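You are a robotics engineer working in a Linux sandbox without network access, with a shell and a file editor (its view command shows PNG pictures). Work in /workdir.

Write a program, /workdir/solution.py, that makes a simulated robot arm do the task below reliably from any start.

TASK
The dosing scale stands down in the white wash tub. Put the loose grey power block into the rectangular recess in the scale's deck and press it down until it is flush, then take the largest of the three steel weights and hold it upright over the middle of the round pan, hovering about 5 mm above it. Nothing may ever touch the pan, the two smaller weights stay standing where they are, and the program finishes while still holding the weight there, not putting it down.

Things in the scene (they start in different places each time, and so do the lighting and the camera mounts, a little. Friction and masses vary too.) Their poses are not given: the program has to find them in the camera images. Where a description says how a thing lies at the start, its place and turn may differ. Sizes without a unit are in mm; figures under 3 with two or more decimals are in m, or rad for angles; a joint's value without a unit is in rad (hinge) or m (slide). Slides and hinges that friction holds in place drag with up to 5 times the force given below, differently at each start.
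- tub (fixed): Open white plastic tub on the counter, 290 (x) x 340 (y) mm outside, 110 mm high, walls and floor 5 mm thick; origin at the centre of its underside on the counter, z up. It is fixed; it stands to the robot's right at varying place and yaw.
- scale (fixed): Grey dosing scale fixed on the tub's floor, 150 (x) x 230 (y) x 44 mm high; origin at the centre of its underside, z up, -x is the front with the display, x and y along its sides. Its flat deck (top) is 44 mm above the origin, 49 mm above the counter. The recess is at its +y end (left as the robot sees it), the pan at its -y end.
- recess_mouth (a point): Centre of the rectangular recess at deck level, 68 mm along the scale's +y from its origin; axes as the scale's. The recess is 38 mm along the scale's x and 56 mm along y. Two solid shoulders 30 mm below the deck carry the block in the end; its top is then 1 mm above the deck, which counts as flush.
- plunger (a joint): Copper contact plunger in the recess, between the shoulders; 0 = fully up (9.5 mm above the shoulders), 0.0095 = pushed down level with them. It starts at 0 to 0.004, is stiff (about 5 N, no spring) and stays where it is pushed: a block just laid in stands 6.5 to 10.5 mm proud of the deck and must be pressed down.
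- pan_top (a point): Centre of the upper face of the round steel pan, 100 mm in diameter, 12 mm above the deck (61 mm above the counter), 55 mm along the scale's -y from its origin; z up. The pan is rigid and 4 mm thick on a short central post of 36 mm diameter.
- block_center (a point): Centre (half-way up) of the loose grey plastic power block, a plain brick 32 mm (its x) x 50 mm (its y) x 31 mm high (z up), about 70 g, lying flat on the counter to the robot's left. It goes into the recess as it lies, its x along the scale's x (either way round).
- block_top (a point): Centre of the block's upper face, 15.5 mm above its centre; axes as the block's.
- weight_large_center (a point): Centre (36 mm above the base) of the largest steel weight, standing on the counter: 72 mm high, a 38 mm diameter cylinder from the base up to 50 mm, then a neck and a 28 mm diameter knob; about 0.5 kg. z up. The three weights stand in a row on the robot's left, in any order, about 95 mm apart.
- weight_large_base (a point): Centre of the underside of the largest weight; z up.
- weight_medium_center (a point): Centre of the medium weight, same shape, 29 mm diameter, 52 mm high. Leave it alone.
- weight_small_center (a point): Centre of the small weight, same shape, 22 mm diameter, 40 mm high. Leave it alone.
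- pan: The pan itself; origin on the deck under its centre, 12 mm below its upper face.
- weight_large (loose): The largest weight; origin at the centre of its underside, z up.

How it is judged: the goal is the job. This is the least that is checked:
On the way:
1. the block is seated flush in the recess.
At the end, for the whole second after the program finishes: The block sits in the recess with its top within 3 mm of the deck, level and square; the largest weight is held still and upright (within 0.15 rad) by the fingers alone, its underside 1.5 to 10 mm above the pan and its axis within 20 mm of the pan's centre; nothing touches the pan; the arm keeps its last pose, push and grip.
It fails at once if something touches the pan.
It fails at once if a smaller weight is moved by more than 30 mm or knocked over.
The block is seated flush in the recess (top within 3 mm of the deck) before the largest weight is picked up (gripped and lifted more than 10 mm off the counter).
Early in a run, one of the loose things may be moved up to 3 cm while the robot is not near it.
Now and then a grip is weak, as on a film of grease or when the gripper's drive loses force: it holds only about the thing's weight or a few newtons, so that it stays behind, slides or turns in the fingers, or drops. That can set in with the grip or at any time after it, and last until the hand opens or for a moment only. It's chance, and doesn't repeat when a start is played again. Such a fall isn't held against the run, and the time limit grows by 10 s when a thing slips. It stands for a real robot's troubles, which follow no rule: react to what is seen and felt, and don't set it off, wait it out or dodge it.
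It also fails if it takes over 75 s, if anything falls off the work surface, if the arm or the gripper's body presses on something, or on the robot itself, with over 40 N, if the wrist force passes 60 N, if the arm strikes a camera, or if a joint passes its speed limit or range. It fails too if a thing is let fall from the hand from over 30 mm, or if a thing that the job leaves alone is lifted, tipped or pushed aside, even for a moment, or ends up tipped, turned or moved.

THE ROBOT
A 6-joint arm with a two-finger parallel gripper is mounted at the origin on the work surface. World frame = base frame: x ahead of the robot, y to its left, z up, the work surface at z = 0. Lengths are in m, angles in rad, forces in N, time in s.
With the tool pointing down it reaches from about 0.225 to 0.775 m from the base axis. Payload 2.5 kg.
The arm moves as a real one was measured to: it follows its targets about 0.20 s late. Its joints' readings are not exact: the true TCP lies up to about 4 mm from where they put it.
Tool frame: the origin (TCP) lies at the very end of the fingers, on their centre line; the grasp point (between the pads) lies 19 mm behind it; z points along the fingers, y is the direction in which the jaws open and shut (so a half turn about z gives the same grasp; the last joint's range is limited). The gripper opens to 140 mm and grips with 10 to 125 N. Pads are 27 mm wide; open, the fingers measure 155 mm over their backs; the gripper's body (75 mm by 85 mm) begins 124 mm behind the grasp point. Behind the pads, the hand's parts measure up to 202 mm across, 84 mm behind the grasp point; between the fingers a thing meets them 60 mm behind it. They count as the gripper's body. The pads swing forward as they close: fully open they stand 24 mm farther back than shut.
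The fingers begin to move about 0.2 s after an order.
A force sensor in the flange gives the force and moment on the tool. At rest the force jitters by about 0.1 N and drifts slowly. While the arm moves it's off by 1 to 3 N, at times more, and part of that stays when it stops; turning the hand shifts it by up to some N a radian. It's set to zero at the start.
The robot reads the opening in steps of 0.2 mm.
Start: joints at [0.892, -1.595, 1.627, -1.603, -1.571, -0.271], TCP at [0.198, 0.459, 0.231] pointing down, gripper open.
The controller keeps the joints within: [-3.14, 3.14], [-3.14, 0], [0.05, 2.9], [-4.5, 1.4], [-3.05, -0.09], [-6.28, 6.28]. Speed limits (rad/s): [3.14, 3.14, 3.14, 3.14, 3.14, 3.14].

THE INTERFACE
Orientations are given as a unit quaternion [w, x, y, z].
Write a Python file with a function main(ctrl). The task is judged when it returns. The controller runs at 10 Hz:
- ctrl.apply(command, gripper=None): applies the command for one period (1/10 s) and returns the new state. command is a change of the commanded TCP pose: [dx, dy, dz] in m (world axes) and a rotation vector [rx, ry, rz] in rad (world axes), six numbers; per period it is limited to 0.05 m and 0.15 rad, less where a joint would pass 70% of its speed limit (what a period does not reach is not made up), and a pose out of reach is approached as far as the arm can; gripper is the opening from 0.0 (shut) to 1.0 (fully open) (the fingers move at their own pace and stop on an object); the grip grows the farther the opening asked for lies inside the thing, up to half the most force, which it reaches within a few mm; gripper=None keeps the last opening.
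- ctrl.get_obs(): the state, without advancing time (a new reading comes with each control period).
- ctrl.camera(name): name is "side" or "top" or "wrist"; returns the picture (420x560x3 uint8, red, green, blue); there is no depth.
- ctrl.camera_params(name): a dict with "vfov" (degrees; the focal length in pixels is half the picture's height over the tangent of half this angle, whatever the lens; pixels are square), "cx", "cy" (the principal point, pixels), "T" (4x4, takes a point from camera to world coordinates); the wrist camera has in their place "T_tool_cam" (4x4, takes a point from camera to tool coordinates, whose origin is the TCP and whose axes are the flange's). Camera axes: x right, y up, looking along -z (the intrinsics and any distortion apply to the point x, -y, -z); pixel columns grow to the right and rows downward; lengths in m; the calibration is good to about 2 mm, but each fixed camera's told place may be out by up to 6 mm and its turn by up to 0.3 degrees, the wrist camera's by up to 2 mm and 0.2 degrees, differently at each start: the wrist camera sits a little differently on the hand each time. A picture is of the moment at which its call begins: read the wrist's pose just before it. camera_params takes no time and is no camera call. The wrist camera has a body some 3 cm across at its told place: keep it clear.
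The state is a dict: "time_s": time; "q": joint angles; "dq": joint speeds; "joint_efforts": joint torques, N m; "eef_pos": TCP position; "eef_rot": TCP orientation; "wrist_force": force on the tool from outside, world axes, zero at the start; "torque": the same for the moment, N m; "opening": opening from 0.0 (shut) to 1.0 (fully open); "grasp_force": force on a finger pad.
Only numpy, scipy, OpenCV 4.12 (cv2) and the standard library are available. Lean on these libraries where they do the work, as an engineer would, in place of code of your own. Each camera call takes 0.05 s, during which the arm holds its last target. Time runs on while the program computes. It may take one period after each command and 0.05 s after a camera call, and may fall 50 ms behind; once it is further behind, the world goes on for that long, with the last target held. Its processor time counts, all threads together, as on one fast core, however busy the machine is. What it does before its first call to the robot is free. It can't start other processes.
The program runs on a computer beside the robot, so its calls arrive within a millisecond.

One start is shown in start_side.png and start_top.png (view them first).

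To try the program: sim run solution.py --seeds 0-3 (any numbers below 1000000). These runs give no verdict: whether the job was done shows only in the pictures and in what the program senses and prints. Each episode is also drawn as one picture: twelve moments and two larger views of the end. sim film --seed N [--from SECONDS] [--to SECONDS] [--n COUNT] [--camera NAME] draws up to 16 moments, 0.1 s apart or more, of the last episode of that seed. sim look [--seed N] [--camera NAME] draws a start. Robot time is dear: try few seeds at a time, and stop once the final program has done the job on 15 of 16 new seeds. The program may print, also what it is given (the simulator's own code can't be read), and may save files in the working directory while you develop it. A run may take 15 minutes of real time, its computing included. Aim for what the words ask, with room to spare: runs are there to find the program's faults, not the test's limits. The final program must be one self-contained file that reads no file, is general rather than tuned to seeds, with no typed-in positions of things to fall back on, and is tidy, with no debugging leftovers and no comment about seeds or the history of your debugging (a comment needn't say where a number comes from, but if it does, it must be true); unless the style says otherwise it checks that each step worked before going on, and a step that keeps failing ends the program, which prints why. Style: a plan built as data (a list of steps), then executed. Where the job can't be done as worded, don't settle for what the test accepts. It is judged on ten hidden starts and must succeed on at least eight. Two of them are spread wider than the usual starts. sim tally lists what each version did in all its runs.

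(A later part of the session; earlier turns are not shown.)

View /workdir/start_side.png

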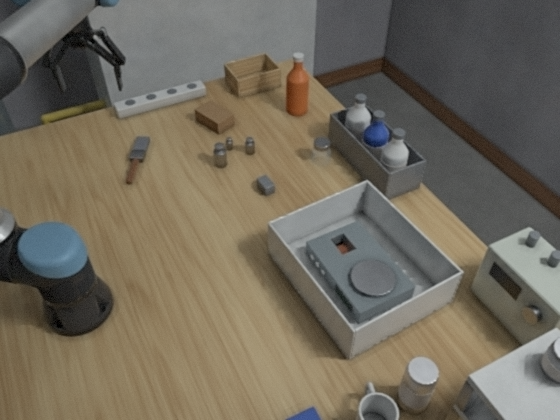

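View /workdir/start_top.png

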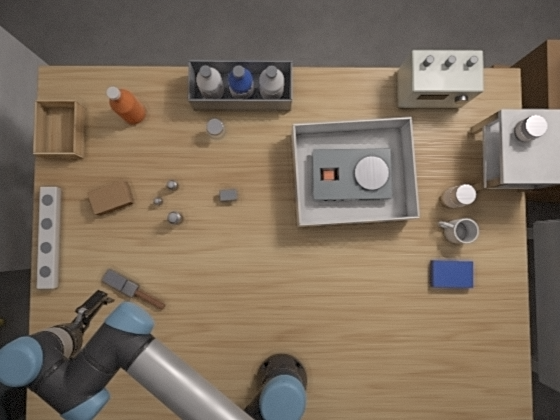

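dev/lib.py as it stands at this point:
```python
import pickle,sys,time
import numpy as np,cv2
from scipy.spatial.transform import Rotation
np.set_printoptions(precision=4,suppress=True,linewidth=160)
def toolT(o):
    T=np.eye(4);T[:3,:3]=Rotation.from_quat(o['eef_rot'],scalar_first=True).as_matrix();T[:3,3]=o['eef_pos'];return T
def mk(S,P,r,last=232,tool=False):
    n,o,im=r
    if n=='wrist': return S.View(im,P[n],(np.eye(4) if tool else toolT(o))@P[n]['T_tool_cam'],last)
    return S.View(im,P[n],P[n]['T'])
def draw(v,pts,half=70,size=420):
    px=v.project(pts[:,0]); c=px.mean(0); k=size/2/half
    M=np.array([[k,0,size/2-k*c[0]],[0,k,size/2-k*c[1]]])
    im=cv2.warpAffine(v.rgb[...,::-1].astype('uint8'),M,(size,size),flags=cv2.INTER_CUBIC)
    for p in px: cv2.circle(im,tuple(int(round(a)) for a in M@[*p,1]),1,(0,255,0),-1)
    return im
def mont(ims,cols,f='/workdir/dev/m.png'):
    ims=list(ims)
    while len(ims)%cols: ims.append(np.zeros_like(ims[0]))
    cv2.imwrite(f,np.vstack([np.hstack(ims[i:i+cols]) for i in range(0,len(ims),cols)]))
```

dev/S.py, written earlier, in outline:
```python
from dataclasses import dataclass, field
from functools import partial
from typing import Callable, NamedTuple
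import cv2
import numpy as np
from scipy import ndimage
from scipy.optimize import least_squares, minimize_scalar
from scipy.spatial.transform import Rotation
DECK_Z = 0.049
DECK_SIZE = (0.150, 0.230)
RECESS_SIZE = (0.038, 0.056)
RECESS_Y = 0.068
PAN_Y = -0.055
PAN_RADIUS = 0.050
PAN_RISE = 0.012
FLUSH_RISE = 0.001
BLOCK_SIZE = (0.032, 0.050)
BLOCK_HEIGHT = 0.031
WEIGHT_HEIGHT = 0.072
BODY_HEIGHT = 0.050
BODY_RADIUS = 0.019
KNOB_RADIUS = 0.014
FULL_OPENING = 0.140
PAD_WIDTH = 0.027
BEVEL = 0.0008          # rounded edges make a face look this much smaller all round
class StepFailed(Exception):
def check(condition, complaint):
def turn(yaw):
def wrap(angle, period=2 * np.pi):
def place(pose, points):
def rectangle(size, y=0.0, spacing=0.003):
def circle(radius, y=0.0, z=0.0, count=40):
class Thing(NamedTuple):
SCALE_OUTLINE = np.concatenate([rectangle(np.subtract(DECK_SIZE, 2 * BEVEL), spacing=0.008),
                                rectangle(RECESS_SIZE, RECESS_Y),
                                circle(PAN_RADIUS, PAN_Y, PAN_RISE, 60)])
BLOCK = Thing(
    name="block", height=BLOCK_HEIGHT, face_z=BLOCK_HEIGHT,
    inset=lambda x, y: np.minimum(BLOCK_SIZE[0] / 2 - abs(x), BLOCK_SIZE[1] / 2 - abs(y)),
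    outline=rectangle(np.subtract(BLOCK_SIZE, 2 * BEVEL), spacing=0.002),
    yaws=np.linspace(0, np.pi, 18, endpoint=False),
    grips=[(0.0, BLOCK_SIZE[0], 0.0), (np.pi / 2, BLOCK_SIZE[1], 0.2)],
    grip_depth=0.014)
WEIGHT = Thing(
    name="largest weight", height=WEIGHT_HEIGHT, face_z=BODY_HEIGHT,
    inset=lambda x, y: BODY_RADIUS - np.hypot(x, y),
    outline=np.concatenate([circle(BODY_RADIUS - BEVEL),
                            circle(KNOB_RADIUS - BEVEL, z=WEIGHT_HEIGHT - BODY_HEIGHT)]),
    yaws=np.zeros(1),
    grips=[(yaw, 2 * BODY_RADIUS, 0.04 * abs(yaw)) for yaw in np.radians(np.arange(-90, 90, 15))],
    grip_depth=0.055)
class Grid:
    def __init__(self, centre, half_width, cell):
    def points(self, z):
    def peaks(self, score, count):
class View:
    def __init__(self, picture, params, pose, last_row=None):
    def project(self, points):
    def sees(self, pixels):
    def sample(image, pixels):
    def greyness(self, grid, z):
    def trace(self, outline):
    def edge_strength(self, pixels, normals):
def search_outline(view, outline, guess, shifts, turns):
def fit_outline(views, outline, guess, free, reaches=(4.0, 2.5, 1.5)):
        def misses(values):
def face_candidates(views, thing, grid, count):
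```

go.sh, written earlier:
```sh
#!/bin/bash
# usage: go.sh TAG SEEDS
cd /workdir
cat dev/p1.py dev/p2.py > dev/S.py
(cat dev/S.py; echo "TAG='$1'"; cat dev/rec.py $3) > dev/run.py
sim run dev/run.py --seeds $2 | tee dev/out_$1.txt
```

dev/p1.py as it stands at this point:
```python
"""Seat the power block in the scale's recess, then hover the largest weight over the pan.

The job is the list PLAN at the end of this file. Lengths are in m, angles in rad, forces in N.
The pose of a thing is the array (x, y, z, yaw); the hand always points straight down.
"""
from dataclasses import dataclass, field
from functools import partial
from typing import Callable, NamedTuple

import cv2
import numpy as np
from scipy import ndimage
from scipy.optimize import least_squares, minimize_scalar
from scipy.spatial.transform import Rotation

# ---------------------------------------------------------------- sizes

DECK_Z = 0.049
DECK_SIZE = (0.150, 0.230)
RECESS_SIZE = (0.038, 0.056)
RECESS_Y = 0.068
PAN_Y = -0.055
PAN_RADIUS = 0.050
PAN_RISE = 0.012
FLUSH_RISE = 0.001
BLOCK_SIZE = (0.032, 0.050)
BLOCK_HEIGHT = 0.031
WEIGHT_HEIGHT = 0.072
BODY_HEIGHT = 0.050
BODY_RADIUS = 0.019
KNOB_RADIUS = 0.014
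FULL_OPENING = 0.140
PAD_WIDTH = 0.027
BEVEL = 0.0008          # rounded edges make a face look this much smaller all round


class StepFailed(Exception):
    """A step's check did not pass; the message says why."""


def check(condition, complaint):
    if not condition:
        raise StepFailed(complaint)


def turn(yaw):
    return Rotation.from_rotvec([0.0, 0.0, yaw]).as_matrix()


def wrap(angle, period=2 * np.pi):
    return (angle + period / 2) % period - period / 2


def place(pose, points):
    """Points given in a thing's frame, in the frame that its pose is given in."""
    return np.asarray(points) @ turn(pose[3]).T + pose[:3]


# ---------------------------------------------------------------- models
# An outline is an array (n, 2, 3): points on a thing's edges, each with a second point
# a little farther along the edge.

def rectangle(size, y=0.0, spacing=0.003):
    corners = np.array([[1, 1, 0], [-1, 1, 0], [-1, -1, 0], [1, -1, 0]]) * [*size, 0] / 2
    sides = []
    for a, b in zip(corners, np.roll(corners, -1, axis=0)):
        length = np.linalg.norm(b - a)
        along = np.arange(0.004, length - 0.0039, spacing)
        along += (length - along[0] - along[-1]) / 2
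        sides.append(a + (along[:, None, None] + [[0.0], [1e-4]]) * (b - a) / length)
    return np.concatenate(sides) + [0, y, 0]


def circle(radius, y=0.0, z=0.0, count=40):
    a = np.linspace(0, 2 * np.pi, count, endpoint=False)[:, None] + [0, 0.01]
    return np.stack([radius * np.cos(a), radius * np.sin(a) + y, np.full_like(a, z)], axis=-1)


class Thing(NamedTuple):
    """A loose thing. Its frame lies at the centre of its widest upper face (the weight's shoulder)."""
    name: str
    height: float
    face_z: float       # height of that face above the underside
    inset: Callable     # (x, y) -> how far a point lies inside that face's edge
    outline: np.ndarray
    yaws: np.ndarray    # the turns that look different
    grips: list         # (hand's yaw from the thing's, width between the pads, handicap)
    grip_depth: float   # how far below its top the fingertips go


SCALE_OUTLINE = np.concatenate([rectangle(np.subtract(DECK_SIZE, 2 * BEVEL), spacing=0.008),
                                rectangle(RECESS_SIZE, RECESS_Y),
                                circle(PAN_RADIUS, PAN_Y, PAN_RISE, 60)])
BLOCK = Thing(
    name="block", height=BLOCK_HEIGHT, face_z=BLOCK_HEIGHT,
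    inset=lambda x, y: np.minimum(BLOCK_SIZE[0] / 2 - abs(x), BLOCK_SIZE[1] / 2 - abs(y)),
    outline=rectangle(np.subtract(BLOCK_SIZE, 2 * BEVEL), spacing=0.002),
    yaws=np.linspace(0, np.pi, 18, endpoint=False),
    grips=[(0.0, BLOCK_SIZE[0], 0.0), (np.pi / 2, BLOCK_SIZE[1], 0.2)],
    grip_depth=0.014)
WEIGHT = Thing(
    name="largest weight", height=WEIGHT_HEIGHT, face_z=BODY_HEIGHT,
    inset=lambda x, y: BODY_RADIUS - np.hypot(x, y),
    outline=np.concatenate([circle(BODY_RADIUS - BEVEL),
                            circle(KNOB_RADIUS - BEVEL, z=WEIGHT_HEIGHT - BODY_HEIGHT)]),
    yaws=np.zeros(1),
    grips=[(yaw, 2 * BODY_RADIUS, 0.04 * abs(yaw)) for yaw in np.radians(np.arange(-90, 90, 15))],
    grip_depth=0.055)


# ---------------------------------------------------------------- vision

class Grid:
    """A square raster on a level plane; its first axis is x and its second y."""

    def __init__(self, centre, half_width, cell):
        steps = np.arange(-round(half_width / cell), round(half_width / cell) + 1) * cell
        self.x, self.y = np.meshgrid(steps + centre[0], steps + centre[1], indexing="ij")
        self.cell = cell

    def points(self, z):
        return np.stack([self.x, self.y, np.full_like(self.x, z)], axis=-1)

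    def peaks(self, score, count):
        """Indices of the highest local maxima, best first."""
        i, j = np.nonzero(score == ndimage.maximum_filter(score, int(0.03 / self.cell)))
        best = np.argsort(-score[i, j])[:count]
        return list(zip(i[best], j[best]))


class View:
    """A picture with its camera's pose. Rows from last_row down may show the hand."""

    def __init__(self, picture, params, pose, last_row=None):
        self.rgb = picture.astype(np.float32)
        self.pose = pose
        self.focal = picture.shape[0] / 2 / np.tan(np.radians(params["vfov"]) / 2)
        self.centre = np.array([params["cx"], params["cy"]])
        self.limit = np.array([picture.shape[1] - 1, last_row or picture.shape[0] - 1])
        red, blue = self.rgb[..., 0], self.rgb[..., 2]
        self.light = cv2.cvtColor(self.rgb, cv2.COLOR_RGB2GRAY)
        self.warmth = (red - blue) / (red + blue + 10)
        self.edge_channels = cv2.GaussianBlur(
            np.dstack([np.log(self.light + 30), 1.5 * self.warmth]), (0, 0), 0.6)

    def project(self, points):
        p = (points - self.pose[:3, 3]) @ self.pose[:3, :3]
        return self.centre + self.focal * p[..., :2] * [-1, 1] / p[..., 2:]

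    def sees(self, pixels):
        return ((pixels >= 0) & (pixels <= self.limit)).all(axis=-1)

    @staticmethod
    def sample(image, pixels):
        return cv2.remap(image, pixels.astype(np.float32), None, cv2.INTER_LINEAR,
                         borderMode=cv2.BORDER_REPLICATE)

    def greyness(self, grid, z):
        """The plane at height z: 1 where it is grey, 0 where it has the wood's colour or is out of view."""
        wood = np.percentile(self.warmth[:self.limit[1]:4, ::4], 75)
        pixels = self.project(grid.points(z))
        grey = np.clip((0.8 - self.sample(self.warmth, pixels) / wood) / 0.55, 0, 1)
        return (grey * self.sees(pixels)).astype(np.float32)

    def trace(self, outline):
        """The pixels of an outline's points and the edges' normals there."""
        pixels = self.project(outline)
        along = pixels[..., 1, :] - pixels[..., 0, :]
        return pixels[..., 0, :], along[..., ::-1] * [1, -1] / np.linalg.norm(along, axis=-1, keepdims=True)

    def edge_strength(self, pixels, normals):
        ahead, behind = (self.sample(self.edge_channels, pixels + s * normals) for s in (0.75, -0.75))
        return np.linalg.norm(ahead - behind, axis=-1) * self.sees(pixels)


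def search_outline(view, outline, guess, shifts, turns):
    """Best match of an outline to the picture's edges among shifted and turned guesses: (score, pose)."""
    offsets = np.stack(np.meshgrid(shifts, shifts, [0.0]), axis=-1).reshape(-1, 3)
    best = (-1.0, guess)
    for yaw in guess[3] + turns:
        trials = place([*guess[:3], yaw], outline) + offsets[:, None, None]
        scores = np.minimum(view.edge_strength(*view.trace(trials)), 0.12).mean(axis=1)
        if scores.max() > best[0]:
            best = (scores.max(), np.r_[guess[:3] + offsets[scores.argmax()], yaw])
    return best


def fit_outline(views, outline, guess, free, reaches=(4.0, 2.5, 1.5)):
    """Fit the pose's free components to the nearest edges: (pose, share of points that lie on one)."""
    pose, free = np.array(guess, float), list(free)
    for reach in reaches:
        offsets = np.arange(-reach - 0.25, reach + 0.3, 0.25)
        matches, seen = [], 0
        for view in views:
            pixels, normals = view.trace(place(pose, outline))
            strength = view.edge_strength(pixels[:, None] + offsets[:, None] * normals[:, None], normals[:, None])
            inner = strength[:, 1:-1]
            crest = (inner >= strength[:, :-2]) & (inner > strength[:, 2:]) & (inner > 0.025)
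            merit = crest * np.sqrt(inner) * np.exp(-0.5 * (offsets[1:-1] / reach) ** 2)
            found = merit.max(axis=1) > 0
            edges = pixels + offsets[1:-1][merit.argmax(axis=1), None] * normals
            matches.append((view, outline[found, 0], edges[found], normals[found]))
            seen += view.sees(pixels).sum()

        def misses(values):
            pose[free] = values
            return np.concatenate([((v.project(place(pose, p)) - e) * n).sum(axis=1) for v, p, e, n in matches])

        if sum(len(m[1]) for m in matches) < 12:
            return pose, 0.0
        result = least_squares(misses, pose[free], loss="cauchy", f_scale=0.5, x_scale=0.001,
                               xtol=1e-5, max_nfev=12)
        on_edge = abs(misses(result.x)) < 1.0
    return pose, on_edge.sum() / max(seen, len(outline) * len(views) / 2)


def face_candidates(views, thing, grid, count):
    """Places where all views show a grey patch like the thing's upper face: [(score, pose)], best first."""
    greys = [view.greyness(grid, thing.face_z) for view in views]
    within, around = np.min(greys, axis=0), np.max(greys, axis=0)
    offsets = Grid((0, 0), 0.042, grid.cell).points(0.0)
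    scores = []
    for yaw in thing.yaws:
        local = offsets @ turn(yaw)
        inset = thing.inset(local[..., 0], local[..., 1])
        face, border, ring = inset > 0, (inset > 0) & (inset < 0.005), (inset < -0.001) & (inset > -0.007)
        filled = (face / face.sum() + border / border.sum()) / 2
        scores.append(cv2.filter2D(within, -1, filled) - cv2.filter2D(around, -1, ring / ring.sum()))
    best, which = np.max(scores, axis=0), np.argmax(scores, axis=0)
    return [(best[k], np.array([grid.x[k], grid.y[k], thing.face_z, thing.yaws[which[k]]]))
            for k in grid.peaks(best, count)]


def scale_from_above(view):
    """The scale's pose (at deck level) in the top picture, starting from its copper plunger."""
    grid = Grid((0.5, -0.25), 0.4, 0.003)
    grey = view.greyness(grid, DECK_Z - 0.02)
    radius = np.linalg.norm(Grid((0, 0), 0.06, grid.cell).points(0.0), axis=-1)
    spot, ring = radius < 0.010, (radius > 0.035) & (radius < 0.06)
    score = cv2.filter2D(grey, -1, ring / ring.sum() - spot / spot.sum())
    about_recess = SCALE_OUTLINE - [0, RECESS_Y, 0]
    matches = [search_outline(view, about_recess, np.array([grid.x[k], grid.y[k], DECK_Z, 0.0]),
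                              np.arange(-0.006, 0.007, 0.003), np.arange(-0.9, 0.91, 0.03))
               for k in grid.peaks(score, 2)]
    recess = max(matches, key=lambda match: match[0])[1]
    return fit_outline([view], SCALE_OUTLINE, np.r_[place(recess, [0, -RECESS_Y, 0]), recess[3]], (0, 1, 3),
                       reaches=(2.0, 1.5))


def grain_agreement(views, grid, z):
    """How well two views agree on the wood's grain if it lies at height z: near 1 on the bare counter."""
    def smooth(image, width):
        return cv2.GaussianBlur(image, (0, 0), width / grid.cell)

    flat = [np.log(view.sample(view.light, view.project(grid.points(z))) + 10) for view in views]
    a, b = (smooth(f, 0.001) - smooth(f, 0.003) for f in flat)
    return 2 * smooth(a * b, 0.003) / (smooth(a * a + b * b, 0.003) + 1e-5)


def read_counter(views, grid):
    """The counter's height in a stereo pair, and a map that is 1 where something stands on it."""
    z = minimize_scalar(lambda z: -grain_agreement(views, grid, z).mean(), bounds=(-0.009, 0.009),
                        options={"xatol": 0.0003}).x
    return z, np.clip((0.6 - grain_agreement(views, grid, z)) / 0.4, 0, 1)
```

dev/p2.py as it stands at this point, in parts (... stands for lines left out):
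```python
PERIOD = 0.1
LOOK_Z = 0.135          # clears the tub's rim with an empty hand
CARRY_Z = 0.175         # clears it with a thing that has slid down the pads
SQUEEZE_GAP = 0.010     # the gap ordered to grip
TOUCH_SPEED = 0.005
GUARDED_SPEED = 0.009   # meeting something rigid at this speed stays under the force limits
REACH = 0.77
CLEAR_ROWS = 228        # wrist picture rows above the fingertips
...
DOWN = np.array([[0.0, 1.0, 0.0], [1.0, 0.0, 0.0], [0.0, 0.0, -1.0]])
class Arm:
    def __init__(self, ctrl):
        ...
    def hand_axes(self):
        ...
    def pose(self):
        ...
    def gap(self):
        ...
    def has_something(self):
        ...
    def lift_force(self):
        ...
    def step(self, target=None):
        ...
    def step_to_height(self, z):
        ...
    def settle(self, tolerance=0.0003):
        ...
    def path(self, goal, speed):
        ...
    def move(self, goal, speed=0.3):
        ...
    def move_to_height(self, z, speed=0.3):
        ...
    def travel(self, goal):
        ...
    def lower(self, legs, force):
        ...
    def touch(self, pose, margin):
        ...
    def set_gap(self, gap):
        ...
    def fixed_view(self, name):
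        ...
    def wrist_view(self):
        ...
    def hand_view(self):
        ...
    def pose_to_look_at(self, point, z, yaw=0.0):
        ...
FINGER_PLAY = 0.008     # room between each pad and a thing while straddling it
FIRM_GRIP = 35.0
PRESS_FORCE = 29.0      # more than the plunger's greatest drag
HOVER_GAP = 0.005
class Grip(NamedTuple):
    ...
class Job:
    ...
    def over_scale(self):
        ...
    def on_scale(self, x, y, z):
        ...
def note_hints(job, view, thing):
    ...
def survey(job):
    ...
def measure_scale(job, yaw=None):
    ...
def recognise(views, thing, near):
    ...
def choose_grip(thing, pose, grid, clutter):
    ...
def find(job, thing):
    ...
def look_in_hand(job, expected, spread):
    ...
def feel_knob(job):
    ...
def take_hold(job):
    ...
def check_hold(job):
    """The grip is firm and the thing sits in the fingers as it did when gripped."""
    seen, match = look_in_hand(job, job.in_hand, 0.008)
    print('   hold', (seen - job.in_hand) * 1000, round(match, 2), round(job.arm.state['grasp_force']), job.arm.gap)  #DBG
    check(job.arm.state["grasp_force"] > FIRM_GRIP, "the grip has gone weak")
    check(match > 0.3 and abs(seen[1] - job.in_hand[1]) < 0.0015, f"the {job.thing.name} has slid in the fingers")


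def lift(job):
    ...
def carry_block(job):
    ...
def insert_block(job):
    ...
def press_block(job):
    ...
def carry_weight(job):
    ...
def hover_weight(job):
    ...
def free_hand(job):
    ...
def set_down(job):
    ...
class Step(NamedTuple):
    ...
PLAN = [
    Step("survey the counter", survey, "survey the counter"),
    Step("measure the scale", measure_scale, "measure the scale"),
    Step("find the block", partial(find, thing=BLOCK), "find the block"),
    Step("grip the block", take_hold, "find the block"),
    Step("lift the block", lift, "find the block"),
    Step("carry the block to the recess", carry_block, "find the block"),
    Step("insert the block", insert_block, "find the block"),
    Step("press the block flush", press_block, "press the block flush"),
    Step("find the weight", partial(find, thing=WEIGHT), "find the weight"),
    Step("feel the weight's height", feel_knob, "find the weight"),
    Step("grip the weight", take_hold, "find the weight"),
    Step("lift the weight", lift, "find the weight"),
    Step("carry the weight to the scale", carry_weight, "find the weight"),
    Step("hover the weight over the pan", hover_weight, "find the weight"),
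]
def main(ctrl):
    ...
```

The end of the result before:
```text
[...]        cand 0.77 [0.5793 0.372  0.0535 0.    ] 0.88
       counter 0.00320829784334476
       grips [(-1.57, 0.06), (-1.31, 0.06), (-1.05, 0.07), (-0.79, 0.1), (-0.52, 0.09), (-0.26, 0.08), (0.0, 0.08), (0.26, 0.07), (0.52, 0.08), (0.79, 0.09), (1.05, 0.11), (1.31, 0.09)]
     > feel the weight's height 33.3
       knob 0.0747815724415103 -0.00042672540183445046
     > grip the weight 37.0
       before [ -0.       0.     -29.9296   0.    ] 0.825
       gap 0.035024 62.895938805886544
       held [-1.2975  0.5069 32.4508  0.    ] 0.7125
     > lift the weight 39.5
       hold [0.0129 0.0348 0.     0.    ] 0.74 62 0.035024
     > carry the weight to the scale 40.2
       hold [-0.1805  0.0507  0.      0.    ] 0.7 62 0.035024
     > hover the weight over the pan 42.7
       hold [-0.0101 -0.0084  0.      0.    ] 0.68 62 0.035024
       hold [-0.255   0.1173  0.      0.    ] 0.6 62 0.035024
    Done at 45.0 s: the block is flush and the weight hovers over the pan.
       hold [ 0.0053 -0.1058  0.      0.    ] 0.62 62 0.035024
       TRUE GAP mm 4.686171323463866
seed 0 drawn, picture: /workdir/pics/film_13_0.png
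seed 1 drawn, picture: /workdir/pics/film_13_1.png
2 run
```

```bash
cd /workdir/dev; python3 - <<'E'
s=open('p1.py').read()
s=s.replace('''        def misses(values):
            pose[free] = values
''','''        def misses(change, start=pose[free]):
            pose[free] = start + change
''').replace("least_squares(misses, pose[free], loss","least_squares(misses, np.zeros(len(free)), loss").replace("xtol=1e-5, max_nfev=12","ftol=1e-4, max_nfev=15")
open('p1.py','w').write(s)
s=open('p2.py').read()
s=s.replace("job.in_hand[1]) < 0.0015","job.in_hand[1]) < 0.001")
open('p2.py','w').write(s)
E
./go.sh c 2-7 | grep -v -e '^     >' -e grips -e drawn
```

```text
seed 2: ran (43.44 s, 0.24 s of it while the program computed)
  peaks (forces smoothed over 0.04 s; joint_speed as a share of its limit): {'wrist_N': 34.31, 'joint_speed': 0.47}
  printed:
    REC run_c_73444d
       scale [ 0.6016 -0.1953  0.049  -0.2683] 0.8605769230769231
       block [(0.68, array([0.582, 0.175])), (0.56, array([0.718, 0.213])), (0.51, array([0.337, 0.43 ])), (0.47, array([0.345, 0.48 ]))]
       largest weight [(0.6, array([0.45 , 0.243])), (0.51, array([0.58 , 0.168])), (0.47, array([0.337, 0.418])), (0.44, array([0.348, 0.483]))]
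       scale [ 0.5962 -0.1987  0.0543 -0.2651] 0.84472049689441
       cand 0.89 [0.5778 0.1729 0.0388 2.9884] 0.98
       counter 0.002371655327049934
       before [  -0.4177    0.2921   -8.0628 3141.5927] 0.8181818181818182
       gap 0.028457000000000007 63.900779485702515
       held [  -0.2586    0.327    13.501  3141.5927] 0.7575757575757576
       hold [ 1.6384 -0.013   0.      0.    ] 0.82 63 0.028457000000000007
       contact -0.002421473470832325 0.01749900969997391
       proud 0.0006679413818532279 deck -0.0022613708678807035
       cand 0.83 [0.4528 0.266  0.0524 0.    ] 0.84
       counter 0.002124611797498106
       knob 0.07389364687516664 -0.00023096492233146138
       before [  -2.041    -1.7784  -29.9603 1308.9969] 0.8
       gap 0.035024 62.035043529995164
       held [   0.1832    0.1622   32.5931 1308.9969] 0.7375
       hold [ 0.1463 -0.0617  0.      0.    ] 0.7 62 0.035024
       hold [ 0.0239 -0.0651  0.      0.    ] 0.68 62 0.035024
       hold [0.0637 0.0746 0.     0.    ] 0.71 62 0.035024
       hold [0.0665 0.0857 0.     0.    ] 0.7 62 0.035024
    Done at 42.1 s: the block is flush and the weight hovers over the pan.
seed 3: ran (43.42 s, 0.32 s of it while the program computed)
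  peaks (forces smoothed over 0.04 s; joint_speed as a share of its limit): {'wrist_N': 31.63, 'joint_speed': 0.41}
  printed:
    REC run_c_bcb79b
       scale [ 0.5639 -0.2589  0.049  -0.0458] 0.9038461538461539
       block [(0.7, array([0.54 , 0.105])), (0.55, array([0.312, 0.47 ])), (0.54, array([0.71 , 0.188])), (0.49, array([0.322, 0.52 ]))]
       largest weight [(0.55, array([0.39, 0.34])), (0.54, array([0.538, 0.098])), (0.5, array([0.315, 0.458])), (0.47, array([0.325, 0.52 ]))]
       scale [ 0.5651 -0.2552  0.0525 -0.0453] 0.8622754491017964
       cand 0.92 [ 0.5201  0.1108  0.0365 -0.036 ] 0.86
       counter 0.0032442092969245146
       before [-0.236   0.4478 -8.0759 -0.    ] 0.9545454545454546
       gap 0.028457000000000007 63.06639075279236
       held [ 0.7967  1.2093 13.531  -0.    ] 0.8333333333333334
       hold [-0.0578  0.0074  0.      0.    ] 0.8 62 0.028457000000000007
       contact -0.0007549779673900747 0.01746904974466463
       proud 0.0007101398557604888 deck -0.0006026685943963175
       cand 0.78 [0.3876 0.3454 0.0528 0.    ] 0.91
       counter 0.002866527193508961
       knob 0.07378199371244795 -0.0010845334810610022
       before [    0.849     -0.4265   -29.9391 -1308.9969] 0.825
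       gap 0.035223000000000004 62.07217348141029
       held [    0.0522    -0.4252    32.5472 -1308.9969] 0.6375
       hold [-0.0508  0.2171  0.      0.    ] 0.64 62 0.035223000000000004
       hold [-0.0167  0.3103  0.      0.    ] 0.61 62 0.035223000000000004
       hold [-0.0945  0.529   0.      0.    ] 0.59 62 0.035223000000000004
       hold [-0.0636  0.234   0.      0.    ] 0.65 62 0.035223000000000004
    Done at 42.1 s: the block is flush and the weight hovers over the pan.
seed 4: ran (46.73 s, 0.38 s of it while the program computed)
  peaks (forces smoothed over 0.04 s; joint_speed as a share of its limit): {'wrist_N': 33.34, 'joint_speed': 0.51}
  printed:
    REC run_c_b6cd23
       scale [ 0.6475 -0.2712  0.049  -0.2506] 0.9326923076923077
       block [(0.65, array([0.475, 0.148])), (0.56, array([0.272, 0.458])), (0.51, array([0.698, 0.222])), (0.51, array([0.282, 0.508]))]
       largest weight [(0.68, array([0.422, 0.432])), (0.58, array([0.83 , 0.492])), (0.55, array([0.475, 0.148])), (0.51, array([0.272, 0.445]))]
       scale [ 0.6571 -0.2729  0.0528 -0.2427] 0.7151515151515152
       cand 0.83 [0.4711 0.1636 0.0341 2.7176] 0.98
       counter 0.0015990237929500968
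       before [  -0.0606    0.8919   -8.0773 1570.7963] 0.9393939393939394
       gap 0.046765 62.99050569534302
       held [  -0.7902    1.0502   13.4517 1570.7963] 0.7878787878787878
       hold [-0.0522 -0.1303  0.      0.    ] 0.88 62 0.046765
       scale [ 0.6576 -0.2724  0.0509 -0.2372] 0.9134615384615384
       contact 0.00016996858918661567 0.017548312245053908
       proud 0.0006126753662758083 deck 0.0017047965323541622
       cand 0.83 [0.427  0.4376 0.0521 0.    ] 0.91
       counter 0.0008599026659949877
       knob 0.07432614136273008 0.0014662386967350949
       before [  -0.2575    0.4343  -29.9517 1570.7963] 0.9
       gap 0.035223000000000004 62.11416487960378
       held [   0.0008    1.1189   32.5665 1570.7963] 0.725
       hold [ 0.0469 -0.0064  0.      0.    ] 0.71 62 0.035223000000000004
       hold [ 0.2038 -0.2312  0.      0.    ] 0.71 62 0.035223000000000004
       hold [ 0.0737 -0.1168  0.      0.    ] 0.64 62 0.035223000000000004
       hold [ 0.0233 -0.1324  0.      0.    ] 0.68 62 0.035223000000000004
    Done at 45.4 s: the block is flush and the weight hovers over the pan.
seed 5: ran (40.7 s, 0.2 s of it while the program computed)
  peaks (forces smoothed over 0.04 s; joint_speed as a share of its limit): {'wrist_N': 35.8, 'joint_speed': 0.37}
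  printed:
    REC run_c_1c0b46
       scale [ 0.5706 -0.1745  0.049  -0.2035] 0.8173076923076923
       block [(0.71, array([0.538, 0.288])), (0.56, array([0.708, 0.228])), (0.5, array([0.292, 0.465])), (0.46, array([0.61 , 0.258]))]
       largest weight [(0.68, array([0.607, 0.25 ])), (0.54, array([0.535, 0.278])), (0.44, array([0.3  , 0.458])), (0.39, array([0.71 , 0.222]))]
       scale [ 0.5748 -0.1752  0.0504 -0.193 ] 0.7636363636363637
       cand 0.9 [0.5575 0.2767 0.0371 0.0461] 0.86
       counter 0.002124611797498106
       before [-0.4017  0.1113 -8.0267  0.    ] 0.9545454545454546
       gap 0.028457000000000007 63.80989193916321
       held [-0.0447  0.0535 13.5815  0.    ] 0.7424242424242424
       hold [-0.0243 -0.0212  0.      0.    ] 0.83 63 0.028457000000000007
       contact 0.0013734296177365796 0.017418508114145585
       proud 0.0007024021016155749 deck 0.0014941518009388075
       cand 0.81 [0.6112 0.2495 0.0529 0.    ] 0.94
       counter 0.002441349009868482
       knob 0.07468539056218926 0.0002440415523207798
       before [   -0.3223     1.5806   -29.9514 -1047.1976] 0.8
       gap 0.035223000000000004 62.199148664512904
       held [   -0.0168     2.0987    32.5825 -1047.1976] 0.6625
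       hold [-0.0902 -0.1379  0.      0.    ] 0.65 62 0.035223000000000004
       hold [-0.1209  0.43    0.      0.    ] 0.72 62 0.035223000000000004
       hold [-0.1032  0.2808  0.      0.    ] 0.72 62 0.035223000000000004
       hold [-0.1679  0.2342  0.      0.    ] 0.75 62 0.035223000000000004
    Done at 39.4 s: the block is flush and the weight hovers over the pan.
seed 6: ran (46.65 s, 0.2 s of it while the program computed)
  peaks (forces smoothed over 0.04 s; joint_speed as a share of its limit): {'wrist_N': 35.03, 'joint_speed': 0.55}
  printed:
    REC run_c_2235a1
       scale [ 0.564  -0.2048  0.049  -0.0868] 0.9326923076923077
       block [(0.67, array([0.382, 0.252])), (0.55, array([0.358, 0.468])), (0.54, array([0.328, 0.428])), (0.53, array([0.688, 0.19 ]))]
       largest weight [(0.6, array([0.53 , 0.265])), (0.52, array([0.362, 0.47 ])), (0.5, array([0.385, 0.255])), (0.5, array([0.322, 0.415]))]
       scale [ 0.5682 -0.2022  0.0526 -0.0842] 0.874251497005988
       cand 0.9 [0.3697 0.2488 0.0344 2.5969] 0.89
       counter 0.003778584781718114
       before [   1.2632    1.0939   -8.0796 1570.7963] 0.9696969696969697
       gap 0.046566 61.675482988357544
       held [  -0.3703    0.9139   13.4073 1570.7963] 0.803030303030303
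       hold [0.0792 0.1128 0.     0.    ] 0.8 62 0.046566
       scale [ 0.5693 -0.2009  0.0536 -0.0846] 0.8990384615384616
       contact -0.0033102348169356324 0.017592656756242345
       proud 0.0006923205061252838 deck -0.0017824028773326395
       cand 0.83 [0.5371 0.2695 0.054  0.    ] 0.88
       counter 0.004294055674354774
       knob 0.07426890075862513 -0.0020251549157296322
       before [    0.9632    -0.1435   -29.9482 -1047.1976] 0.7875
       gap 0.035223000000000004 62.12485738447867
       held [    0.5621    -0.0232    32.5478 -1047.1976] 0.75
       hold [ 0.0393 -0.0037  0.      0.    ] 0.81 62 0.035223000000000004
       hold [-0.0315  0.2299  0.      0.    ] 0.64 62 0.035223000000000004
       hold [0.0258 0.0978 0.     0.    ] 0.76 62 0.035223000000000004
       hold [0.0636 0.0866 0.     0.    ] 0.74 62 0.035223000000000004
    Done at 45.3 s: the block is flush and the weight hovers over the pan.
seed 7: ran (48.96 s, 0.31 s of it while the program computed)
  peaks (forces smoothed over 0.04 s; joint_speed as a share of its limit): {'wrist_N': 36.4, 'joint_speed': 0.44}
  printed:
    REC run_c_e6b483
       scale [ 0.4601 -0.1127  0.049  -0.0272] 0.8990384615384616
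       block [(0.73, array([0.402, 0.21 ])), (0.56, array([0.692, 0.198])), (0.52, array([0.315, 0.418])), (0.52, array([0.325, 0.468]))]
       largest weight [(0.66, array([0.507, 0.418])), (0.58, array([0.4, 0.2])), (0.51, array([0.33, 0.47])), (0.49, array([0.318, 0.405]))]
       scale [ 0.4621 -0.1124  0.0512 -0.0301] 0.8666666666666667
       cand 0.89 [0.4038 0.2123 0.0351 2.9235] 0.86
       counter 0.002466833322489761
       before [  -0.4381    0.3561   -8.0316 3141.5927] 0.9242424242424242
       gap 0.028457000000000007 62.28892922401428
       held [   0.0017    0.7942   13.5415 3141.5927] 0.803030303030303
       hold [-0.1449 -0.1145  0.      0.    ] 0.71 62 0.028457000000000007
       contact -0.00012095529834066365 0.017458541035859667
       proud 0.0007596394745743862 deck -2.3372314299704988e-05
       cand 0.83 [0.5311 0.429  0.054  0.    ] 0.95
       counter 0.0034161859822690243
       knob 0.07480270312375635 -0.0006134828585126692
       before [ -0.3824   0.6542 -29.9756 785.3982] 0.8625
       gap 0.035024 62.61935764923692
       held [ -0.4087   0.9492  32.5911 785.3982] 0.6625
       hold [-0.1669  4.087   0.      0.    ] 0.52 61 0.034427
    34.3 s: could not lift the weight: the largest weight has slid in the fingers
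       knob 0.07477534649680953 -2.7356626946820062e-05
       before [ -0.4431  -0.211  -29.9293 785.3982] 0.875
       gap 0.035024 62.62204711558297
       held [ -0.3731   0.2273  32.6124 785.3982] 0.6625
       hold [-0.1414 -0.1141  0.      0.    ] 0.61 62 0.035024
       hold [-0.3706 -0.4615  0.      0.    ] 0.7 62 0.035024
       hold [-0.2539 -0.6352  0.      0.    ] 0.7 62 0.035024
       hold [-0.2199 -0.7387  0.      0.    ] 0.61 62 0.035024
    Done at 47.6 s: the block is flush and the weight hovers over the pan.
6 run
```

```bash
cd /workdir/dev; cat >> lib.py <<'E'
import glob
def load(t): return pickle.load(open(glob.glob('/workdir/data/*%s*'%t)[0],'rb'))
def hv(S,P,r):
    T=np.array(P['wrist']['T_tool_cam']);T[:3]=S.DOWN@T[:3]; return S.View(r[2],P['wrist'],T)
E
cat > t3.py <<'E'
from lib import *
import S
ims=[]
P,rec,log=load('73444d')
for i in (5,6,7):
    v=hv(S,P,rec[i]);g=S.search_outline(v,S.BLOCK.outline,np.array([0,0,.0135,0]),np.arange(-.004,.0041,.001),np.zeros(1))[1];p,q=S.fit_outline([v],S.BLOCK.outline,g,(0,1),(2.5,1.5));print(i,p*1000,q);ims.append(draw(v,S.place(p,S.BLOCK.outline),50))
P,rec,log=load('2235a1');v=hv(S,P,rec[6]);p,q=S.fit_outline([v],S.BLOCK.outline,[0,0,.0135,np.pi/2],(0,1));ims.append(draw(v,S.place(p,S.BLOCK.outline),50))
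P,rec,log=load('e6b483')
for i in (-5,-4,-3,-1):
    v=hv(S,P,rec[i]);p,q=S.fit_outline([v],S.WEIGHT.outline,[0,0,.0326,0],(0,1),(2.5,1.5));print(i,p*1000,q);ims.append(draw(v,S.place(p,S.WEIGHT.outline),50))
for t,pair,c in (('b6cd23',(2,3),(.4711,.1636)),('2235a1',(2,3),(.3697,.2488)),('b6cd23',(9,10),(.427,.4376)),('1c0b46',(2,3),(.5575,.2767))):
  P,rec,log=load(t)
  vs=[mk(S,P,rec[i]) for i in pair]; g=S.Grid(c,.075,.001)
  z,m=S.read_counter(vs,g); 
  if pair[0]>5:S.choose_grip(S.WEIGHT,np.r_[c,0,0],g,m)
  ims.append(cv2.resize(cv2.cvtColor((m*255).astype('uint8'),cv2.COLOR_GRAY2BGR),(420,420)))
  ims.append(cv2.resize(vs[0].sample(vs[0].rgb,vs[0].project(g.points(0)))[...,::-1].astype('uint8'),(420,420)))
mont(ims,4)
E
python3 t3.py; grep grips out_c.txt | awk 'length<60'
```

View /workdir/dev/m.png

```text
5 [-0.2586  0.327  13.5     0.    ] 0.7575757575757576
6 [-0.2274  0.3609 13.5     0.    ] 0.7727272727272727
7 [-0.2805  0.5188 13.5     0.    ] 0.7575757575757576
-5 [-0.3361  0.2073 32.6     0.    ] 0.6625
-4 [-0.5276  0.1712 32.6     0.    ] 0.6125
-3 [-0.7466 -0.1443 32.6     0.    ] 0.65
-1 [-0.2616 -0.602  32.6     0.    ] 0.7
   grips [(np.float64(-1.57), np.float64(0.03)), (np.float64(-1.31), np.float64(0.04)), (np.float64(-1.05), np.float64(0.08)), (np.float64(-0.79), np.float64(0.08)), (np.float64(-0.52), np.float64(0.11)), (np.float64(-0.26), np.float64(0.15)), (np.float64(0.0), np.float64(0.27)), (np.float64(0.26), np.float64(0.35)), (np.float64(0.52), np.float64(0.35)), (np.float64(0.79), np.float64(0.28)), (np.float64(1.05), np.float64(0.16)), (np.float64(1.31), np.float64(0.06))]
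       grips [(-0.15, 0.08), (1.42, 0.04)]
       grips [(-0.04, 0.05), (1.53, 0.02)]
       grips [(-0.42, 0.36), (1.15, 0.04)]
       grips [(0.05, 0.1), (-1.52, 0.0)]
       grips [(-0.54, 0.24), (1.03, 0.03)]
       grips [(-0.22, 0.08), (1.35, 0.03)]
```

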